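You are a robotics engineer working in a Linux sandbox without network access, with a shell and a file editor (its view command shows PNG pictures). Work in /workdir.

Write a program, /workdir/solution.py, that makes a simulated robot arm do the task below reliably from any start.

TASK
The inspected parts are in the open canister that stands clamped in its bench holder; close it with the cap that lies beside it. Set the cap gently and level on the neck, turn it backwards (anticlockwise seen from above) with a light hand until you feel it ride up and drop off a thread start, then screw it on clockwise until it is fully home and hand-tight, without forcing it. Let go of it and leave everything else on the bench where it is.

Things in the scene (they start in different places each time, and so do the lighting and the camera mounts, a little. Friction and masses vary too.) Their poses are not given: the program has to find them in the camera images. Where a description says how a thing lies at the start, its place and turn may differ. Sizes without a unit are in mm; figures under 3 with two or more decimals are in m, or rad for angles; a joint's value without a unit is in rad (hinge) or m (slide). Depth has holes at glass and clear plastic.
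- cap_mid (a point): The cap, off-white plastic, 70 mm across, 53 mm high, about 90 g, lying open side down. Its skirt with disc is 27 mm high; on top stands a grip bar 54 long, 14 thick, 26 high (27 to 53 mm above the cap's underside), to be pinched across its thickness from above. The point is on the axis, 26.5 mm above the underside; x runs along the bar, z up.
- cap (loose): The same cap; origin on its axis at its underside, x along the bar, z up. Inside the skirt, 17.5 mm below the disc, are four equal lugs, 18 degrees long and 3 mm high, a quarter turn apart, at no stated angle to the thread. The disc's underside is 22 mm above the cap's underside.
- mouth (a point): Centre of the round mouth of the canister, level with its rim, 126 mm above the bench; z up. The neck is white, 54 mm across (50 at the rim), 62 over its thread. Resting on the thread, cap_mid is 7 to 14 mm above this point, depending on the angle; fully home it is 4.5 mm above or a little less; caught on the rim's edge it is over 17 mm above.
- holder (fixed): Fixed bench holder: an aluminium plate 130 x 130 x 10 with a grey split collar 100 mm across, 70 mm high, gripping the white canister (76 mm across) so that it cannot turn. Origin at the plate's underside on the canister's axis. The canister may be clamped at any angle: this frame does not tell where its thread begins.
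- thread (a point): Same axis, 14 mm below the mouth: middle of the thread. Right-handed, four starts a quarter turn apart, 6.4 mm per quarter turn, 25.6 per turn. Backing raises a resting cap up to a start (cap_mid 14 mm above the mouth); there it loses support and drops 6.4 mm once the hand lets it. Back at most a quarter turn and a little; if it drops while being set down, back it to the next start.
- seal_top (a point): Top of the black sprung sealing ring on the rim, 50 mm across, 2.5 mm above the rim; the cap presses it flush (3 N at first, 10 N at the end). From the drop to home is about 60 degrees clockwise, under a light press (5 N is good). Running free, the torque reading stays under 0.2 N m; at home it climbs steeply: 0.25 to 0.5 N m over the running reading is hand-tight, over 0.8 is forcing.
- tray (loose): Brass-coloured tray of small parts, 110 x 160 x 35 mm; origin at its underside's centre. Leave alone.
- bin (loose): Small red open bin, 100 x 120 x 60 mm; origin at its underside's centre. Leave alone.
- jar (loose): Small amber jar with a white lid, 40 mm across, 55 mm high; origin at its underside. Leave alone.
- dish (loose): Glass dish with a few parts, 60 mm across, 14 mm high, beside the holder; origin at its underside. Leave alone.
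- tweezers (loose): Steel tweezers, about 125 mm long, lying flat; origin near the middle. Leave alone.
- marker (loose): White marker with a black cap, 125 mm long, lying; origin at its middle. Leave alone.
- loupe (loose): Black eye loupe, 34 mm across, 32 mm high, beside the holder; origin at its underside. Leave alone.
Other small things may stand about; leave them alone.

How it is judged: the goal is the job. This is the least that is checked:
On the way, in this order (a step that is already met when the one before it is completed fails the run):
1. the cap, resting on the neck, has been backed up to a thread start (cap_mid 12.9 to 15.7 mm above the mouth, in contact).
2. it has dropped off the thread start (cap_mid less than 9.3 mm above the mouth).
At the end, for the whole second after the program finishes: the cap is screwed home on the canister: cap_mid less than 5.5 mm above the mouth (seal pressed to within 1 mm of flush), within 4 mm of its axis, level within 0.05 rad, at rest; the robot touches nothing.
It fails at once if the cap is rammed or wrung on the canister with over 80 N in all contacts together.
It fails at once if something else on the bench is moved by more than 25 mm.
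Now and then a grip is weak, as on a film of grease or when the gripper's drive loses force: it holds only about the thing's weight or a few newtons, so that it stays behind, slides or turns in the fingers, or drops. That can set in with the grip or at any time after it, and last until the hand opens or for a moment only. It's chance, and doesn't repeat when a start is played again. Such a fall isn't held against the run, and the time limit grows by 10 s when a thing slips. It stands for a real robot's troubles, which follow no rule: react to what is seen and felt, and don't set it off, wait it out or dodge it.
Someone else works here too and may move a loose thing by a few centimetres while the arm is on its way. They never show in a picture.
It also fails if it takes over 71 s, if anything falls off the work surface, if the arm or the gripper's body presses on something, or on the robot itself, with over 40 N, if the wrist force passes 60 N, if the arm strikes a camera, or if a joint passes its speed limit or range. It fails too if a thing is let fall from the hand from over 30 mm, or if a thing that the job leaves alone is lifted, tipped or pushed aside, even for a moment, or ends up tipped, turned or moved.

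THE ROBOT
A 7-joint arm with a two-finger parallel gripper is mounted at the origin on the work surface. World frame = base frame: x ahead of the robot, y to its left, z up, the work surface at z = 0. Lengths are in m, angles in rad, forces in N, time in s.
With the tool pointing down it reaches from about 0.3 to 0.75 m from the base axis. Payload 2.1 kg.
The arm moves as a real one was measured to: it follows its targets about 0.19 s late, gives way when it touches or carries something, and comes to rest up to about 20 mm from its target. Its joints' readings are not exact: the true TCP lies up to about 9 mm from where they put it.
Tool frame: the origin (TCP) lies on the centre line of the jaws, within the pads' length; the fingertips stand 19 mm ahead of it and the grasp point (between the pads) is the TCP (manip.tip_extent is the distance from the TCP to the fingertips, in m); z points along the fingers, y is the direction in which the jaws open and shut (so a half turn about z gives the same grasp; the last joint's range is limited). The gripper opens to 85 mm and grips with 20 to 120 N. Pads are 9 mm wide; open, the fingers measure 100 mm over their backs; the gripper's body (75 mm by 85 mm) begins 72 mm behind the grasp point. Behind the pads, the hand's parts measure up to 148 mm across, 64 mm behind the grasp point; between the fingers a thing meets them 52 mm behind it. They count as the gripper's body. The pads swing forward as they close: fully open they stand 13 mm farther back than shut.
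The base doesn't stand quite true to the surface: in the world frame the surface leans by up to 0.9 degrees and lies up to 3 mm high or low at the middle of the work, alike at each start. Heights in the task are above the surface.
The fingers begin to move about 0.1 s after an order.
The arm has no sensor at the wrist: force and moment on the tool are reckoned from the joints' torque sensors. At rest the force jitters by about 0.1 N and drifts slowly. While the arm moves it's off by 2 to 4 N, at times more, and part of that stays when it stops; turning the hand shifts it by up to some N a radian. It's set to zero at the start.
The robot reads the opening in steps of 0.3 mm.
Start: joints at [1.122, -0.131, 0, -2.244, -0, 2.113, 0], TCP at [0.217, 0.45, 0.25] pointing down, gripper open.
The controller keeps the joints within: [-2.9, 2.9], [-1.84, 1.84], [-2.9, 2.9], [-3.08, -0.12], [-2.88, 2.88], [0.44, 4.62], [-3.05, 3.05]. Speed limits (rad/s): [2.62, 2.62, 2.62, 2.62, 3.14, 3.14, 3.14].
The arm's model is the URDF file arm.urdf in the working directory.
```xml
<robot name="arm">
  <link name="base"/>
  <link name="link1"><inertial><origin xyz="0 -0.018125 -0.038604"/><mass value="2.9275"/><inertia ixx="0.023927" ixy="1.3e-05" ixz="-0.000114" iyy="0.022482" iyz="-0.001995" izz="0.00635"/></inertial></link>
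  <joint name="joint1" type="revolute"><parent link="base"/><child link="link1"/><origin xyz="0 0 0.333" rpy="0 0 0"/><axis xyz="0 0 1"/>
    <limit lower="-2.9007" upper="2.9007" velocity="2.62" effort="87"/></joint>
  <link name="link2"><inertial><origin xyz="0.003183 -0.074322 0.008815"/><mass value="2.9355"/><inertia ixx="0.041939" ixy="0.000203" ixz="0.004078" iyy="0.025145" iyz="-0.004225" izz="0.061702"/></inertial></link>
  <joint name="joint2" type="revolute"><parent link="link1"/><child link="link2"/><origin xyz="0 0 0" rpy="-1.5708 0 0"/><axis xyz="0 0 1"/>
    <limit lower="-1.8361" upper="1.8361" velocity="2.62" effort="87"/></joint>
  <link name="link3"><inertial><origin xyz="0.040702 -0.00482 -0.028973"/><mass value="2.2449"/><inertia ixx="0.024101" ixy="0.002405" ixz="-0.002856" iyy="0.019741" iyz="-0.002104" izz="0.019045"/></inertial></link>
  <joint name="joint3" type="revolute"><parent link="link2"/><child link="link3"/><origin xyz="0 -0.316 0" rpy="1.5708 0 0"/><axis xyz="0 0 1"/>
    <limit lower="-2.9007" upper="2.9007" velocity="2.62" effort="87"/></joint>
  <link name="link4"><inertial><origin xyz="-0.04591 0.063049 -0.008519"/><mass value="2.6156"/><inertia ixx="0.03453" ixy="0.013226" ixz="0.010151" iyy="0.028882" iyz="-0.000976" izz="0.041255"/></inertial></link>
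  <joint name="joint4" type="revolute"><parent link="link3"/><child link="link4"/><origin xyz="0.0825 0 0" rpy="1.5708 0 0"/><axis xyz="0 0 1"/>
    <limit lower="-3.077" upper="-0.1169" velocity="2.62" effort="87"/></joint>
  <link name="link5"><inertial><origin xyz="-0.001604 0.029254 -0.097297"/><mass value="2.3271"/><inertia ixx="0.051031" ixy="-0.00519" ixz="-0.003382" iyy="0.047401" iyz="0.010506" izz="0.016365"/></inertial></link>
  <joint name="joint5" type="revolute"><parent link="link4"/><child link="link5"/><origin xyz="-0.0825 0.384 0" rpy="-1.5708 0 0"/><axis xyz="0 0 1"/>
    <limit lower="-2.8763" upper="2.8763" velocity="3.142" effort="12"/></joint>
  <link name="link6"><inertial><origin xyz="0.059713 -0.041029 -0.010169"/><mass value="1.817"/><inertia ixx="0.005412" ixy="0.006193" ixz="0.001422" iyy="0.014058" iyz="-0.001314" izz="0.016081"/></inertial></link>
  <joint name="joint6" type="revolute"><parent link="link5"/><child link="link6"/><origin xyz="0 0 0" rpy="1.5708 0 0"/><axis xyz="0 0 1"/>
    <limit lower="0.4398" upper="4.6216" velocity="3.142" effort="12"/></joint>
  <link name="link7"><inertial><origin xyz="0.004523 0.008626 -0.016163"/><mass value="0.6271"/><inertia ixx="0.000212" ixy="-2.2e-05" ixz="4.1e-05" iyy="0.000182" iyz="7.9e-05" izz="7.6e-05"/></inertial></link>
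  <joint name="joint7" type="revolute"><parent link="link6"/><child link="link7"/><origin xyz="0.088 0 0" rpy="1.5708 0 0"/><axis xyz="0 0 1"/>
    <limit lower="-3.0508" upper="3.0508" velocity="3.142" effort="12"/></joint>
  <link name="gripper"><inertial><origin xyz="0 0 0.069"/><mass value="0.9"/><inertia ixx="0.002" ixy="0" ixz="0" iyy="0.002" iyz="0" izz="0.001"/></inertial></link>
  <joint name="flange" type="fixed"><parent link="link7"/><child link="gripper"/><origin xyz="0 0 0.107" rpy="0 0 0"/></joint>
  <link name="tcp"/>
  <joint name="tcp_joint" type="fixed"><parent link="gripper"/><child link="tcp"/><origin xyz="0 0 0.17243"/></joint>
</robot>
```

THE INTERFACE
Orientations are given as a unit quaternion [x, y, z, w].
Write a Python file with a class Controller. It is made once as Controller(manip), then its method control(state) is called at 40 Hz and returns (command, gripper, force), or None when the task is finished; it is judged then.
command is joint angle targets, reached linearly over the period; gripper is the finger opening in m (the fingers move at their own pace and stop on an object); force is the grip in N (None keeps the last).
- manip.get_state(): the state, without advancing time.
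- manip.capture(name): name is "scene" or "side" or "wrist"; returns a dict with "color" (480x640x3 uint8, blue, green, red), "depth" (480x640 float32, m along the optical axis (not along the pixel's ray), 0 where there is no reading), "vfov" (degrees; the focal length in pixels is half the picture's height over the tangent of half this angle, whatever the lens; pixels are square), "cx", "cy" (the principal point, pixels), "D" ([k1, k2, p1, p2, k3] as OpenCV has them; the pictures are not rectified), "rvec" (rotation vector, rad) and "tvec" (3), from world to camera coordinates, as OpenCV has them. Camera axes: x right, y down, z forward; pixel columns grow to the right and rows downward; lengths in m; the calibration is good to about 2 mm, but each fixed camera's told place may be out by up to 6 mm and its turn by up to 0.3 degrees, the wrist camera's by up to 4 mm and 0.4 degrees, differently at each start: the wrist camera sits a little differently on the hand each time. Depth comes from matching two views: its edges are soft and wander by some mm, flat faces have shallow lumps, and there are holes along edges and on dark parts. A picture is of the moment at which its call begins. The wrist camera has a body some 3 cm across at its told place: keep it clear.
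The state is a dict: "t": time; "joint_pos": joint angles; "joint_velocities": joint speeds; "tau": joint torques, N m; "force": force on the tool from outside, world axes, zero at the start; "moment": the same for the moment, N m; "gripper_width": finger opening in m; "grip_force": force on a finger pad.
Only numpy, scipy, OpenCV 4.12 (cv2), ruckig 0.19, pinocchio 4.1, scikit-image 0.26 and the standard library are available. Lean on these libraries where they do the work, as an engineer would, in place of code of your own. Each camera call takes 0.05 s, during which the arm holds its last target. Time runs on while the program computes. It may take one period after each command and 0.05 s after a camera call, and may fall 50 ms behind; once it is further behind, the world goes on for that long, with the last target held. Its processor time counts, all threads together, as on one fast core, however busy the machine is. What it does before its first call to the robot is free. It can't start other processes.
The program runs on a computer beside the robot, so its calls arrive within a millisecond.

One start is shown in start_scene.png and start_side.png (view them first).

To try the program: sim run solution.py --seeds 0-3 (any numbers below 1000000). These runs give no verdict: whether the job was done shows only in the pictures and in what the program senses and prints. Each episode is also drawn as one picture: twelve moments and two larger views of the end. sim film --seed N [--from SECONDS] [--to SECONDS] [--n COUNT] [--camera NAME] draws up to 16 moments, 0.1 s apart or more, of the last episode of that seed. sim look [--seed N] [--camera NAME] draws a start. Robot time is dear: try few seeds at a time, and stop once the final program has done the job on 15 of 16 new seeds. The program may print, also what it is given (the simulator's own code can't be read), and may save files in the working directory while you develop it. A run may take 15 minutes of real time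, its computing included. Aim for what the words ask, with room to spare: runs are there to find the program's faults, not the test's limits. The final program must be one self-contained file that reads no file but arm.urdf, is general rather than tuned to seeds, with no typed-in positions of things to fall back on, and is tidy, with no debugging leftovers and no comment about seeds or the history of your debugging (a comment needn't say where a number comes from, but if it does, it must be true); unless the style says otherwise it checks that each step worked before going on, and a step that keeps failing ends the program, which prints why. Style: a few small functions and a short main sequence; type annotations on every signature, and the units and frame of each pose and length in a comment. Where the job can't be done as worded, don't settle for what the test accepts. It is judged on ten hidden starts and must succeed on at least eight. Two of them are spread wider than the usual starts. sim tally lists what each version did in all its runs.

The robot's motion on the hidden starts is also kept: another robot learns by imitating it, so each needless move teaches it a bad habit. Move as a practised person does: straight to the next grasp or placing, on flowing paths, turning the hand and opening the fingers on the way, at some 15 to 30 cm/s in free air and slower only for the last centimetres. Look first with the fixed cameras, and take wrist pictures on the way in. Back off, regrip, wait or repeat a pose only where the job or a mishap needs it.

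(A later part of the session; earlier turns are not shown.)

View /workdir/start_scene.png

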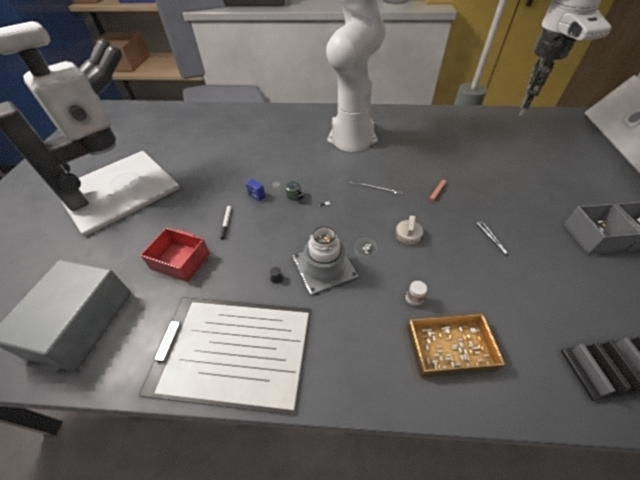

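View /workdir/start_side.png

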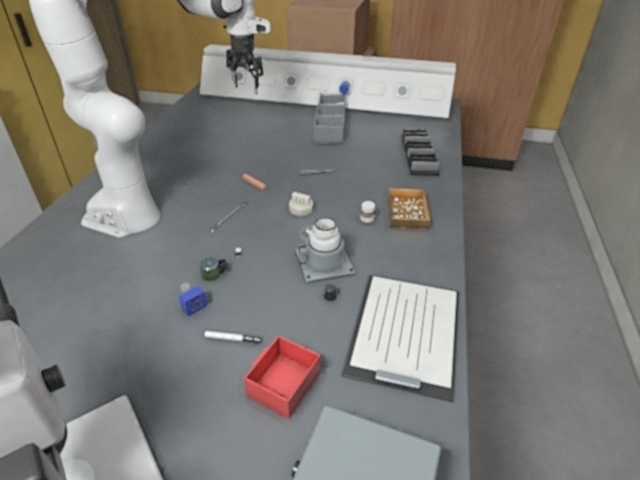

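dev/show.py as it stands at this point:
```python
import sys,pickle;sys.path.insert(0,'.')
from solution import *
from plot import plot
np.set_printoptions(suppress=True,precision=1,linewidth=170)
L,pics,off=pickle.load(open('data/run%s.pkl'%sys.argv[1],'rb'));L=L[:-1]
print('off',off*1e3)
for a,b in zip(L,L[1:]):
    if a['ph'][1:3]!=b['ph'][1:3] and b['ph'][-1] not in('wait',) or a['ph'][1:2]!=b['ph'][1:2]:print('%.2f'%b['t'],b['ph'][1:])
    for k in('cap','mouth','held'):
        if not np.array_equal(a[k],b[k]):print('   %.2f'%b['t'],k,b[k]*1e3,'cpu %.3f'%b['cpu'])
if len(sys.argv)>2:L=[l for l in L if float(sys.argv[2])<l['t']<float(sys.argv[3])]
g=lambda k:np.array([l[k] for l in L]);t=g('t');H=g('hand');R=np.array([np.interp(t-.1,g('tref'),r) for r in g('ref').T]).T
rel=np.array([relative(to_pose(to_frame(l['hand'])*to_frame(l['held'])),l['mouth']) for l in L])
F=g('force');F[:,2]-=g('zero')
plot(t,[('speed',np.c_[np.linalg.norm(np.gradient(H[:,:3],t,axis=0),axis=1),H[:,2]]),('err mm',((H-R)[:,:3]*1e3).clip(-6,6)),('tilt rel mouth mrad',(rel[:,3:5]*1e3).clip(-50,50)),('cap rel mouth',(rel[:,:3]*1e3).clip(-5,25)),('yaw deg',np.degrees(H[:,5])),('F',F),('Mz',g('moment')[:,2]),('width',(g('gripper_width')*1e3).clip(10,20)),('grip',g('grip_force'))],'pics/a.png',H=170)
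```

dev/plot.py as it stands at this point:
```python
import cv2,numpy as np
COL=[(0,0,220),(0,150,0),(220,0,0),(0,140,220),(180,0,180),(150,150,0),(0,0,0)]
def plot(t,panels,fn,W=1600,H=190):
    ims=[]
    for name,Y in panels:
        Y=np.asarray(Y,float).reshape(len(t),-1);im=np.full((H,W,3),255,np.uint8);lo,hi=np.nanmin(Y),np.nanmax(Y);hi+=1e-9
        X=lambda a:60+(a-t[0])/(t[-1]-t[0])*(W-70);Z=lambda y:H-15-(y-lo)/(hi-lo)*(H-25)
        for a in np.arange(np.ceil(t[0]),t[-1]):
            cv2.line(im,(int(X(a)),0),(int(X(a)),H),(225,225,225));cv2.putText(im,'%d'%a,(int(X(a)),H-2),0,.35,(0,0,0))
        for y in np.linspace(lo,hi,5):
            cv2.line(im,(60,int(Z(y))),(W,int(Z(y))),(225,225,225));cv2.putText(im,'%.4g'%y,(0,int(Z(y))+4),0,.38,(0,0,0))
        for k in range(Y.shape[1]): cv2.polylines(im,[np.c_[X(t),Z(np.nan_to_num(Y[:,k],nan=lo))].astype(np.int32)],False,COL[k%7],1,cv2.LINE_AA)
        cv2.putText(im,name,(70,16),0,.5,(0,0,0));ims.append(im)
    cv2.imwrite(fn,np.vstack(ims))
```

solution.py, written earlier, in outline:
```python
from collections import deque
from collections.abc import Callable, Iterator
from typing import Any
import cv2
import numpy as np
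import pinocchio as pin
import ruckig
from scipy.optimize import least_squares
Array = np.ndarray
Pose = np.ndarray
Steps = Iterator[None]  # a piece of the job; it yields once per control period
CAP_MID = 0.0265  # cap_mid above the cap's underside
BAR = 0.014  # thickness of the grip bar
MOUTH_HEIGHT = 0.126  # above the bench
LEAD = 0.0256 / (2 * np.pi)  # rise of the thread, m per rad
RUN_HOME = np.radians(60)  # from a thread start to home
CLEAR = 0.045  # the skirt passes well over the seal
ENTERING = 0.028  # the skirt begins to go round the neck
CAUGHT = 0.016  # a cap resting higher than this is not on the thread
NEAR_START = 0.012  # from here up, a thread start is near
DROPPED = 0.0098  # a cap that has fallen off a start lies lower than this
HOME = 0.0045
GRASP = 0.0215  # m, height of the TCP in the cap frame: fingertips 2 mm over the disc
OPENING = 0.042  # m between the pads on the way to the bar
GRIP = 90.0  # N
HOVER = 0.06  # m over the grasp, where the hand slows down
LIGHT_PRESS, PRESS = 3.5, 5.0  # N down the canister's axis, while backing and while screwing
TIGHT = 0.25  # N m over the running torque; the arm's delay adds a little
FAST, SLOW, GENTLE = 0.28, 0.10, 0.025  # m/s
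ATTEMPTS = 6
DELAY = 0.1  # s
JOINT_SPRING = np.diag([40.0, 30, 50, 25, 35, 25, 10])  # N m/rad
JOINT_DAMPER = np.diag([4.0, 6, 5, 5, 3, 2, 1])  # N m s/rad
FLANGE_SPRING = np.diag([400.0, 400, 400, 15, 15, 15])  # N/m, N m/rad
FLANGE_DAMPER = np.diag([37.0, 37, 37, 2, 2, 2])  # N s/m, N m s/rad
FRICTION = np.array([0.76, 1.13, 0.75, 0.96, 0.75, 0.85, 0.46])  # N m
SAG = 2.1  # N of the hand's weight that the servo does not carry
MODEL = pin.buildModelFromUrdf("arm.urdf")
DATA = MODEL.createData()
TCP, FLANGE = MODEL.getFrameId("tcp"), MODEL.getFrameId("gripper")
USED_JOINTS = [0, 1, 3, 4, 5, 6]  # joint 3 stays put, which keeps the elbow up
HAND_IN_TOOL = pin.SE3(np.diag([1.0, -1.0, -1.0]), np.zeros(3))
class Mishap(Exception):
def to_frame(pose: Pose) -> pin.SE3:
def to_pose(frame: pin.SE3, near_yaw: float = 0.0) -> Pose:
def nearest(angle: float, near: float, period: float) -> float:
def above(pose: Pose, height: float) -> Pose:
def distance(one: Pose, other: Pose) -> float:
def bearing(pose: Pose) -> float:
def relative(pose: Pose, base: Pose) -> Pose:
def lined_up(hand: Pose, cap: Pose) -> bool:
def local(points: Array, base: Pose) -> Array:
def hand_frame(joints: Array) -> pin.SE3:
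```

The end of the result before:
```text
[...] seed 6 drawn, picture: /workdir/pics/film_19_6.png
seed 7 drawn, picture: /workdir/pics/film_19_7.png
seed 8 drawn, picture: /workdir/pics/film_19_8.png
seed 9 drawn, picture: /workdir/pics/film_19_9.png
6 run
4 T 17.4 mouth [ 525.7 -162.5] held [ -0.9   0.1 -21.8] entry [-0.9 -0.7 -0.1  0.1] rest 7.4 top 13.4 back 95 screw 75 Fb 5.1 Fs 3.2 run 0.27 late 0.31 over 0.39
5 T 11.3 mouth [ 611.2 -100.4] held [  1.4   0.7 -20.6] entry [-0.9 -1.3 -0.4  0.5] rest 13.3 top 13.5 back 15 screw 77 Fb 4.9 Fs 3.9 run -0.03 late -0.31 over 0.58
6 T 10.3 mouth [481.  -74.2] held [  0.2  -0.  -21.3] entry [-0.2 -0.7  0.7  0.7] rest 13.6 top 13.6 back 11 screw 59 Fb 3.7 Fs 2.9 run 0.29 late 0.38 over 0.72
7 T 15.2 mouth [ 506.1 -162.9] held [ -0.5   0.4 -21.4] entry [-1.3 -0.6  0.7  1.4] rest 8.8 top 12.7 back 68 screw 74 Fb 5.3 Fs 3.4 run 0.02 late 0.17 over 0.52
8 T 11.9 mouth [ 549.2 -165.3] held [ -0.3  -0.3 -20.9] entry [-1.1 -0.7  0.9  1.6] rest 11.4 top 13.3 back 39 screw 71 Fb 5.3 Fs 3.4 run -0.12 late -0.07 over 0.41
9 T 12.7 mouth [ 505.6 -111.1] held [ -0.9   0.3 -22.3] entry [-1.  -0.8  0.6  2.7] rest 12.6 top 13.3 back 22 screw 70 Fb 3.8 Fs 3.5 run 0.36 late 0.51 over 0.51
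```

```bash
cd /workdir; python3 dev/show.py 7 | head -40; python3 dev/show.py 4 | head -60
cat > dev/tq.py <<'E'
import sys,pickle;sys.path.insert(0,'.')
from solution import *
from plot import plot
ims=[]
for n in sys.argv[1:]:
    L,pics,off=pickle.load(open('data/run%s.pkl'%n,'rb'));L=L[:-1]
    g=lambda k:np.array([l[k] for l in L]);t=g('t');q=g('joint_pos');v=g('joint_velocities');c=np.array([np.interp(t-.1,g('tref'),x) for x in g('cmd').T]).T
    T=[]
    for a,b,d in zip(q,v,c):
        J=jacobian(a,FLANGE);T.append(((JOINT_SPRING+J.T@FLANGE_SPRING@J)@(d-a)-(JOINT_DAMPER+J.T@FLANGE_DAMPER@J)@b)[6])
    fr=.46*np.tanh(v[:,6]/.02)
    k=np.array([i for i,l in enumerate(L) if {'back_to_start','screw_home'}&set(l['ph'])]);k=np.arange(k[0]-10,k[-1]+20)
    plot(t[k],[(n+' Mz(red) servo(green) tau7(blue)',np.c_[g('moment')[:,2],T-fr,g('tau')[:,6]-fr][k])],'pics/t1.png',W=900,H=250)
    plot(t[k],[('width, grip/10, Fx Fy Fz',np.c_[(g('gripper_width')*1e3).clip(0,16),g('grip_force')/10,g('force')][k])],'pics/t2.png',W=900,H=250)
    ims.append(np.hstack([cv2.imread('pics/t1.png'),cv2.imread('pics/t2.png')]))
cv2.imwrite('pics/b.png',np.vstack(ims))
E
python3 dev/tq.py 4 5 6 7 8 9
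```

View /workdir/pics/b.png

View /workdir/pics/a.png

```text
off [-0.8 -0.4  2. ]
0.22 ['reach_cap', 'head_for_cap', 'travel']
   0.22 cap [586.   38.   26.5   0.    0.    0. ] cpu 0.001
   0.22 mouth [ 498. -154.  126.    0.    0.    0.] cpu 0.001
   1.89 cap [596.2  34.3  34.   -6.6 -22.1  36.8] cpu 0.035
   1.89 mouth [ 497.8 -154.   133.    -6.6  -22.1    0. ] cpu 0.035
   2.29 cap [596.2  32.6  32.9 -11.3 -22.4  33.6] cpu 0.033
   2.29 mouth [ 497.9 -154.   132.5  -11.3  -22.4    0. ] cpu 0.033
2.37 ['reach_cap', 'travel']
   2.69 cap [596.1  31.8  31.5 -14.2 -22.6   6.9] cpu 0.034
   2.69 mouth [ 497.9 -154.   131.7  -14.2  -22.6    0. ] cpu 0.034
3.24 ['grip']
3.57 ['carry', 'travel']
   3.57 mouth [ 497.9 -154.   131.3  -13.5  -22.4    0. ] cpu 0.028
   3.57 held [ -1.6   0.5 -21.4  -0.   -0.   36.2] cpu 0.028
3.97 ['carry', 'put_back', 'travel']
   3.97 mouth [ 497.9 -154.   131.6  -13.7  -23.4    0. ] cpu 0.030
   3.97 held [ -1.6  -0.2 -21.3  -0.   -0.  -36.7] cpu 0.030
5.27 ['recover', 'open_fingers']
5.44 ['recover', 'travel']
   5.44 mouth [ 497.9 -154.   131.3  -13.3  -22.4    0. ] cpu 0.034
5.54 ['reach_cap', 'travel']
   5.54 cap [595.3  33.   31.2 -13.3 -22.8  62. ] cpu 0.036
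   5.54 mouth [ 497.9 -154.   131.2  -13.3  -22.8    0. ] cpu 0.036
   5.62 cap [595.2  32.5  31.2 -13.2 -22.4  51.6] cpu 0.040
   5.62 mouth [ 497.9 -154.   131.3  -13.2  -22.4    0. ] cpu 0.040
5.84 ['grip']
   5.84 held [  0.    0.  -21.5   0.    0.    0. ] cpu 0.000
6.17 ['carry', 'travel']
   6.17 mouth [ 497.9 -154.   131.2  -12.8  -22.7    0. ] cpu 0.028
   6.17 held [ -0.4  -0.1 -21.4  -0.   -0.  -29.5] cpu 0.028
   6.57 mouth [ 497.9 -154.   131.7  -13.6  -22.4    0. ] cpu 0.029
   6.57 held [ -0.5   0.6 -21.5  -0.   -0.  -12.8] cpu 0.029
   7.17 mouth [ 506.4 -161.5  133.   -17.2  -20.5    0. ] cpu 0.047
   7.17 held [ -0.6  -0.1 -21.4  -0.   -0.   22.7] cpu 0.047
7.52 ['set_down', 'travel']
   7.52 mouth [ 506.3 -162.3  133.2  -19.7  -18.3    0. ] cpu 0.043
   7.52 held [ -0.5  -0.  -21.4  -0.   -0.   12.1] cpu 0.043
7.97 ['set_down']
   7.97 mouth [ 505.8 -162.3  132.9  -21.   -17.7    0. ] cpu 0.033
off [-1.   0.8 -3.4]
0.20 ['reach_cap', 'head_for_cap', 'travel']
   0.20 cap [ 602.   246.    26.5    0.     0.  -174.5] cpu 0.000
   0.20 mouth [ 518. -158.  126.    0.    0.    0.] cpu 0.000
   1.50 mouth [ 517.9 -158.   131.7   -4.7  -21.8    0. ] cpu 0.044
   1.90 mouth [ 517.9 -158.   132.    -9.3  -22.7    0. ] cpu 0.036
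1.98 ['reach_cap', 'travel']
2.30 ['recover', 'travel']
   2.30 mouth [ 517.9 -158.   131.9  -12.1  -23.2    0. ] cpu 0.098
2.67 ['reach_cap', 'head_for_cap', 'travel']
   2.67 cap [ 612.4  243.2   29.8  -11.9  -22.8 -113.1] cpu 0.036
   2.67 mouth [ 517.9 -158.   131.9  -11.9  -22.8    0. ] cpu 0.036
   3.05 cap [613.  243.6  29.8 -12.1 -23.3 -52.9] cpu 0.034
   3.05 mouth [ 517.9 -158.   131.9  -12.1  -23.3    0. ] cpu 0.034
   3.12 cap [613.2 242.9  29.8 -12.1 -22.7 -80.2] cpu 0.035
   3.12 mouth [ 517.9 -158.   131.9  -12.1  -22.7    0. ] cpu 0.035
3.20 ['reach_cap', 'travel']
   3.52 cap [612.6 243.5  29.6 -11.4 -23.2 -87.1] cpu 0.035
   3.52 mouth [ 517.9 -158.   131.5  -11.4  -23.2    0. ] cpu 0.035
4.08 ['grip']
4.40 ['carry', 'travel']
   4.40 mouth [ 517.9 -158.   131.4  -10.8  -22.6    0. ] cpu 0.028
   4.40 held [ -0.6  -0.2 -20.4  -0.   -0.   32.2] cpu 0.028
   4.80 mouth [ 517.9 -158.   131.6  -11.   -23.6    0. ] cpu 0.028
   4.80 held [ -0.6   0.1 -20.4  -0.   -0.   45.4] cpu 0.028
   6.15 mouth [ 526.  -162.1  133.2  -20.2  -19.1    0. ] cpu 0.043
   6.15 held [ -0.6  -0.5 -20.3  -0.   -0.  -12. ] cpu 0.043
6.50 ['set_down', 'travel']
   6.50 mouth [ 526.1 -162.6  132.6  -22.9  -17.     0. ] cpu 0.044
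   6.50 held [ -0.4  -0.2 -20.2  -0.   -0.    3.3] cpu 0.044
6.95 ['set_down']
   6.95 mouth [ 525.8 -162.9  132.1  -23.8  -15.9    0. ] cpu 0.041
   6.95 held [ -0.5  -0.4 -20.2  -0.   -0.  -26. ] cpu 0.041
8.18 ['set_down', 'travel']
8.28 ['recover', 'open_fingers']
   8.28 mouth [ 525.2 -162.1  132.1  -23.6  -16.4    0. ] cpu 0.034
   8.28 held [ -1.    0.2 -20.1  -0.   -0.    6. ] cpu 0.034
8.50 ['recover', 'travel']
   8.50 mouth [ 525.2 -162.2  132.2  -23.4  -16.3    0. ] cpu 0.050
8.60 ['reach_cap', 'travel']
   8.60 cap [ 525.3 -162.5  139.8  -23.5  -15.9  -74. ] cpu 0.046
   8.60 mouth [ 525.3 -162.2  132.2  -23.5  -15.9    0. ] cpu 0.046
   8.68 cap [ 525.1 -162.3  139.8  -23.5  -16.4  -98.7] cpu 0.045
   8.68 mouth [ 525.2 -161.9  132.2  -23.5  -16.4    0. ] cpu 0.045
8.97 ['grip']
   8.97 held [  0.    0.  -21.5   0.    0.    0. ] cpu 0.000
9.30 ['back_to_start', 'turn']
   9.30 mouth [ 525.3 -162.1  132.2  -23.4  -16.3    0. ] cpu 0.036
   9.30 held [ -0.9   0.1 -21.8   0.    0.   52.9] cpu 0.036
9.55 ['recover', 'open_fingers']
9.72 ['recover', 'travel']
   9.72 mouth [ 525.2 -162.1  132.2  -23.1  -16.2    0. ] cpu 0.046
9.82 ['reach_cap', 'travel']
   9.82 cap [ 524.9 -162.4  140.1  -23.   -16.1   30.3] cpu 0.042
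   9.82 mouth [ 525.2 -161.8  132.2  -23.   -16.1    0. ] cpu 0.042
   9.90 cap [ 525.  -162.3  140.2  -23.3  -16.2  -13.6] cpu 0.046
   9.90 mouth [ 525.1 -161.7  132.2  -23.3  -16.2    0. ] cpu 0.046
10.30 ['grip']
   10.30 held [  0.    0.  -21.5   0.    0.    0. ] cpu 0.001
10.62 ['back_to_start', 'turn']
```

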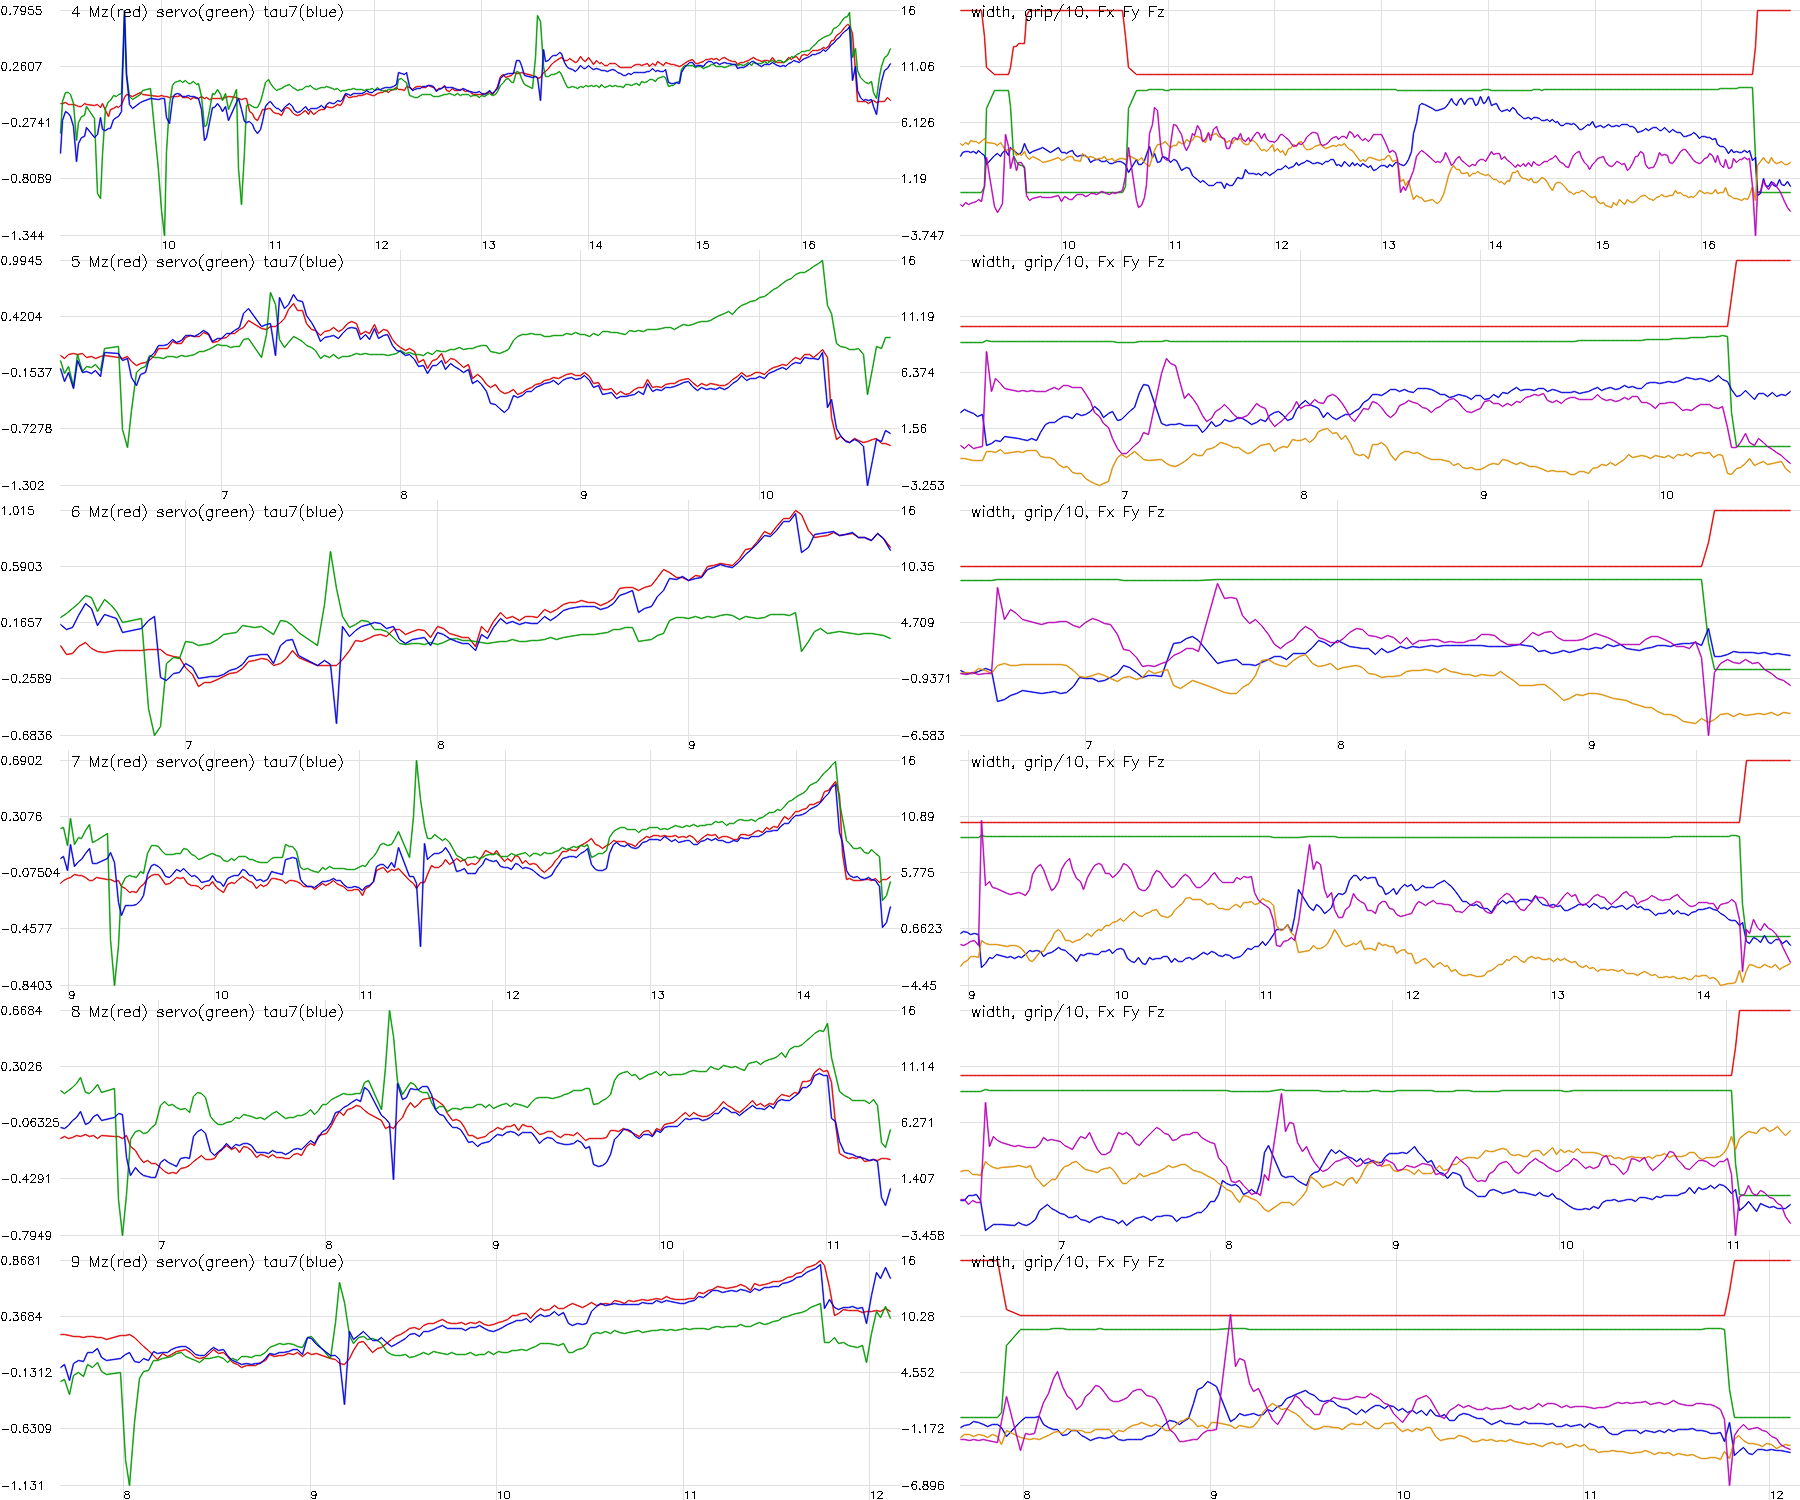

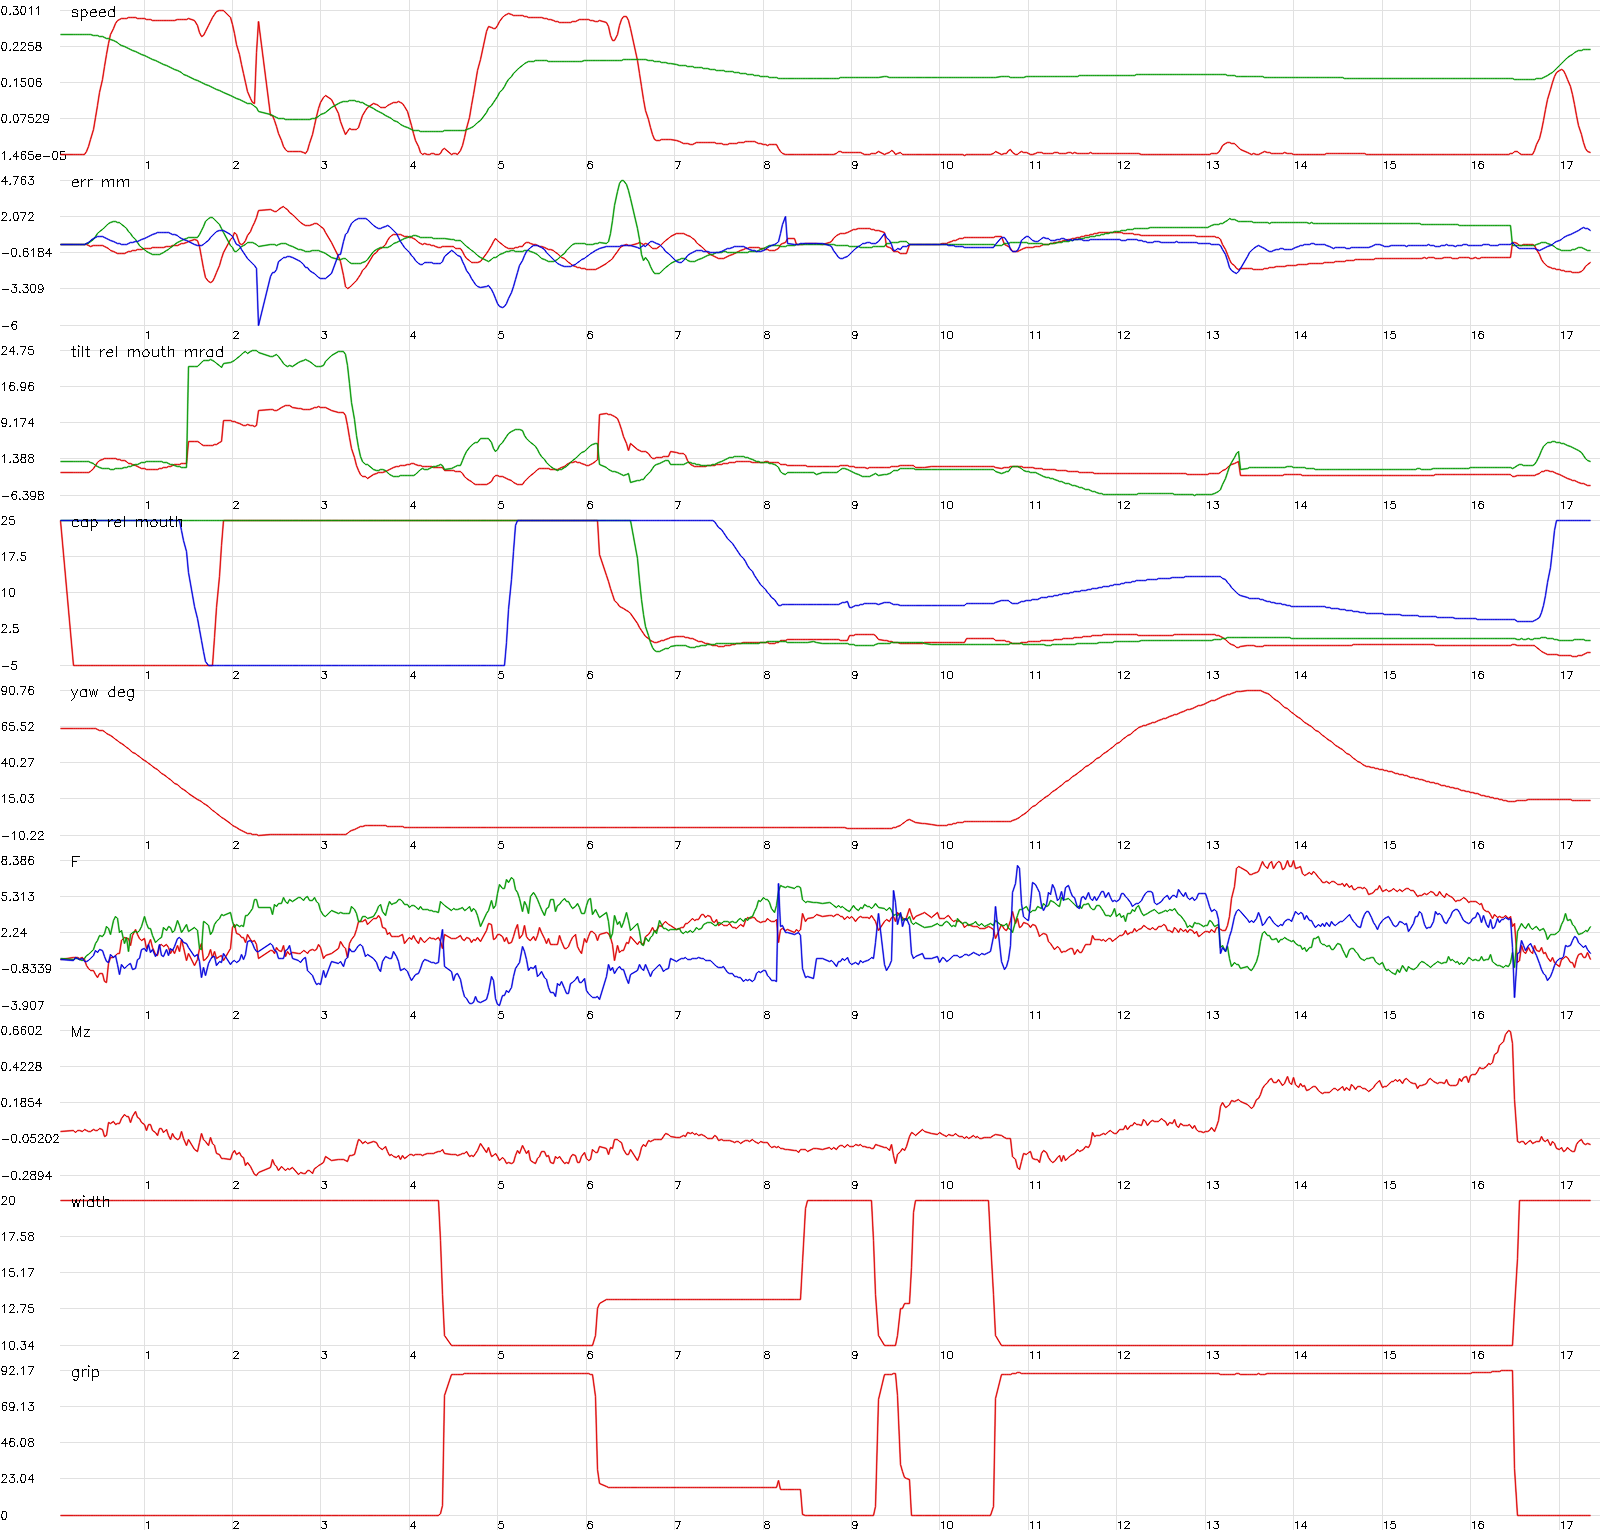

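```bash
cd /workdir; cat > dev/fq.py <<'E'
import sys,pickle;sys.path.insert(0,'.')
import solution
from solution import *
np.set_printoptions(suppress=True,precision=2,linewidth=200)
class M:
    def get_state(s):return s.p[1]
    def capture(s,n):return s.p[2]
f0=solution.fit;out=[]
def f(shape,P,g,free,share):
    c=f0(shape,P,g,free,0)
    if c is None:out.append('few %d'%len(P));return None
    Q=local(P,c);d=abs(shape(Q));o='n%d in %.2f'%(len(P),(d<.0015).mean())
    if shape is cap_distance:
        k=Q[:,2]>.02;T=Q[(abs(Q[:,2]-.0265)<.002)&(abs(Q[:,1])<.01)&(abs(Q[:,0])<.03)];C=np.cov(T[:,:2].T);a=.5*np.arctan2(2*C[0,1],C[0,0]-C[1,1])
        o+=' bar %d %.2f tilt %.0f yaw %.0f pca %.0f'%(k.sum(),(d[k]<.002).mean(),np.linalg.norm(c[3:5]-g[3:5])*1e3,c[5]*1e3,(c[5]+a)*1e3)
    out.append(o);return c if (d<.0015).mean()>share else None
solution.fit=f
for n in sys.argv[1:]:
    L,pics,off=pickle.load(open('data/run%s.pkl'%n,'rb'));m=M();m.p=pics[0];arm=Arm(pics[0][1]);e=Eyes(m,arm)
    for p in pics[2:]:
        if p[0]!='wrist':continue
        m.p=p;l=[l for l in L if l['t']<p[1]['t']-.001][-1];P,b=e.glance();out.clear()
        if 'reach_cap' in l['ph']: c=spot_cap(P,b,l['cap'])
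        elif 'let_go' in l['ph']: c=spot_cap(P,b,above(l['mouth'],.005));fit_mouth(P,l['mouth'])
        elif 'grip' in l['ph']: c=fit_cap(P,to_pose(to_frame(arm.hand)*to_frame(l['held'])))
        else: continue
        print(n,'%.1f'%l['t'],l['ph'][1],'FAIL' if c is None else 'ok',out)
    print('  min grip in carry',min(l['grip_force'] for l in L if 'carry' in l['ph']))
E
python3 dev/fq.py 1 2 3 4 5 6 7 8 9
```

```text
1 0.9 reach_cap ok ['n1422 in 0.86 bar 302 0.99 tilt 7 yaw 1530 pca 1522']
1 1.3 reach_cap ok ['n1801 in 0.91 bar 405 0.99 tilt 3 yaw 1519 pca 1513']
1 1.7 reach_cap ok ['n2392 in 0.93 bar 523 0.99 tilt 2 yaw 1497 pca 1516']
1 2.6 grip ok ['n2831 in 0.96 bar 736 0.95 tilt 4 yaw 1516 pca 1542']
1 12.5 let_go ok ['n2062 in 0.93 bar 439 0.98 tilt 5 yaw 721 pca 737', 'n1040 in 0.69', 'n855 in 0.84']
  min grip in carry 75.3231391729787
2 1.8 reach_cap ok ['n1527 in 0.91 bar 280 0.99 tilt 3 yaw 130 pca 107']
2 2.2 reach_cap ok ['n1127 in 0.89 bar 241 0.93 tilt 9 yaw 67 pca 70']
2 2.7 reach_cap ok ['n2329 in 0.93 bar 476 0.99 tilt 3 yaw 97 pca 126']
2 3.6 grip ok ['n2836 in 0.95 bar 702 0.96 tilt 2 yaw 124 pca 157']
2 12.9 let_go ok ['n2026 in 0.94 bar 430 1.00 tilt 8 yaw 313 pca 331', 'n1056 in 0.69', 'n878 in 0.84']
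  min grip in carry 74.55846031720284
3 1.1 reach_cap ok ['n880 in 0.90 bar 97 0.94 tilt 10 yaw -547 pca -711']
3 1.5 reach_cap ok ['n1184 in 0.88 bar 258 0.94 tilt 8 yaw -557 pca -460']
3 1.9 reach_cap ok ['n2371 in 0.92 bar 508 0.98 tilt 2 yaw -505 pca -533']
3 2.7 grip ok ['n2926 in 0.94 bar 765 0.94 tilt 4 yaw -512 pca -475']
3 11.2 let_go ok ['n2089 in 0.94 bar 457 0.98 tilt 3 yaw -1522 pca -1523', 'n1052 in 0.67', 'n884 in 0.82']
  min grip in carry 73.04884590167148
4 1.5 reach_cap FAIL ['n399 in 0.59 bar 3 0.00 tilt 3 yaw -209 pca nan']
4 1.9 reach_cap FAIL ['n786 in 0.85 bar 5 0.20 tilt 27 yaw -177 pca nan']
4 2.3 reach_cap ok ['n2272 in 0.91 bar 500 0.95 tilt 3 yaw -92 pca -85']
4 3.0 reach_cap ok ['n2349 in 0.92 bar 528 0.96 tilt 2 yaw -53 pca -66']
4 3.0 reach_cap ok ['n2213 in 0.91 bar 471 0.97 tilt 5 yaw -80 pca -75']
4 3.5 reach_cap ok ['n2246 in 0.93 bar 482 0.98 tilt 2 yaw -87 pca -67']
4 4.4 grip ok ['n2684 in 0.95 bar 693 0.96 tilt 0 yaw -54 pca -30']
4 8.6 reach_cap ok ['n3151 in 0.95 bar 857 0.97 tilt 3 yaw -99 pca -87']
4 9.3 grip ok ['n2621 in 0.96 bar 690 0.96 tilt 5 yaw -46 pca -43']
4 9.8 reach_cap ok ['n3138 in 0.95 bar 816 0.97 tilt 3 yaw -14 pca -4']
4 10.6 grip ok ['n2597 in 0.96 bar 669 0.96 tilt 8 yaw 5 pca 40']
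4 17.4 let_go ok ['n1975 in 0.93 bar 434 0.98 tilt 1 yaw 273 pca 275', 'n1019 in 0.68', 'n843 in 0.84']
  min grip in carry 17.425280213356018
5 1.6 reach_cap ok ['n1906 in 0.90 bar 438 0.99 tilt 6 yaw 1369 pca 1390']
5 2.0 reach_cap ok ['n1991 in 0.92 bar 440 1.00 tilt 0 yaw 1413 pca 1398']
5 2.4 reach_cap ok ['n2361 in 0.91 bar 490 0.98 tilt 1 yaw 1359 pca 1364']
5 3.3 grip ok ['n2628 in 0.95 bar 674 0.95 tilt 1 yaw 1377 pca 1419']
5 11.2 let_go ok ['n2022 in 0.93 bar 429 0.97 tilt 3 yaw -441 pca -430', 'n1006 in 0.65', 'n811 in 0.81']
  min grip in carry 75.47747941756491
6 1.4 reach_cap ok ['n1682 in 0.90 bar 363 0.98 tilt 6 yaw 1596 pca 1595']
6 1.8 reach_cap ok ['n1953 in 0.91 bar 433 1.00 tilt 3 yaw 1590 pca 1592']
6 2.2 reach_cap ok ['n2418 in 0.93 bar 534 0.98 tilt 5 yaw 1547 pca 1585']
6 3.1 grip ok ['n2846 in 0.95 bar 730 0.95 tilt 2 yaw 1580 pca 1617']
6 10.3 let_go ok ['n2068 in 0.93 bar 450 0.98 tilt 2 yaw -171 pca -171', 'n998 in 0.68', 'n816 in 0.82']
  min grip in carry 75.01663363887928
7 1.9 reach_cap ok ['n1578 in 0.91 bar 282 0.99 tilt 13 yaw 37 pca 21']
7 2.3 reach_cap ok ['n1490 in 0.91 bar 367 0.97 tilt 2 yaw 34 pca -9']
7 2.7 reach_cap ok ['n2345 in 0.93 bar 509 0.98 tilt 1 yaw 7 pca -16']
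7 3.5 grip ok ['n2907 in 0.94 bar 748 0.94 tilt 4 yaw 40 pca 43']
7 5.5 reach_cap ok ['n3460 in 0.93 bar 900 0.96 tilt 2 yaw 52 pca 53']
7 6.1 grip ok ['n2820 in 0.95 bar 723 0.96 tilt 3 yaw 25 pca 90']
7 15.2 let_go ok ['n2047 in 0.92 bar 446 0.98 tilt 4 yaw -41 pca -56', 'n1055 in 0.67', 'n851 in 0.83']
  min grip in carry 24.79789137840271
8 1.2 reach_cap ok ['n1376 in 0.90 bar 256 1.00 tilt 7 yaw 404 pca 380']
8 1.6 reach_cap ok ['n1172 in 0.89 bar 125 0.89 tilt 2 yaw 359 pca 89']
8 2.1 reach_cap ok ['n2371 in 0.93 bar 512 0.98 tilt 2 yaw 419 pca 407']
8 3.0 grip ok ['n2841 in 0.96 bar 742 0.97 tilt 3 yaw 422 pca 434']
8 11.9 let_go ok ['n2054 in 0.94 bar 427 0.97 tilt 4 yaw -146 pca -141', 'n1026 in 0.67', 'n838 in 0.81']
  min grip in carry 75.857034013261
9 1.5 reach_cap ok ['n1280 in 0.91 bar 281 0.98 tilt 8 yaw 507 pca 490']
9 1.9 reach_cap ok ['n1699 in 0.92 bar 351 0.99 tilt 9 yaw 493 pca 467']
9 2.4 reach_cap ok ['n2433 in 0.93 bar 523 0.98 tilt 3 yaw 470 pca 488']
9 3.3 grip ok ['n2881 in 0.94 bar 736 0.95 tilt 4 yaw 502 pca 519']
9 7.2 reach_cap ok ['n3335 in 0.94 bar 900 0.97 tilt 8 yaw 467 pca 465']
9 7.9 grip ok ['n2746 in 0.96 bar 729 0.95 tilt 5 yaw 461 pca 512']
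9 12.6 let_go ok ['n2011 in 0.93 bar 445 0.99 tilt 5 yaw -376 pca -379', 'n1027 in 0.70', 'n859 in 0.84']
  min grip in carry 74.41660166224175
numpy/lib/_function_base_impl.py:571: RuntimeWarning: Mean of empty slice.
  avg = a.mean(axis, **keepdims_kw)
numpy/_core/_methods.py:136: RuntimeWarning: invalid value encountered in divide
  ret = um.true_divide(
/workdir/dev/fq.py:14: RuntimeWarning: Degrees of freedom <= 0 for slice
  k=Q[:,2]>.02;T=Q[(abs(Q[:,2]-.0265)<.002)&(abs(Q[:,1])<.01)&(abs(Q[:,0])<.03)];C=np.cov(T[:,:2].T);a=.5*np.arctan2(2*C[0,1],C[0,0]-C[1,1])
numpy/lib/_function_base_impl.py:2914: RuntimeWarning: divide by zero encountered in divide
  c *= np.true_divide(1, fact)
numpy/lib/_function_base_impl.py:2914: RuntimeWarning: invalid value encountered in multiply
  c *= np.true_divide(1, fact)
```

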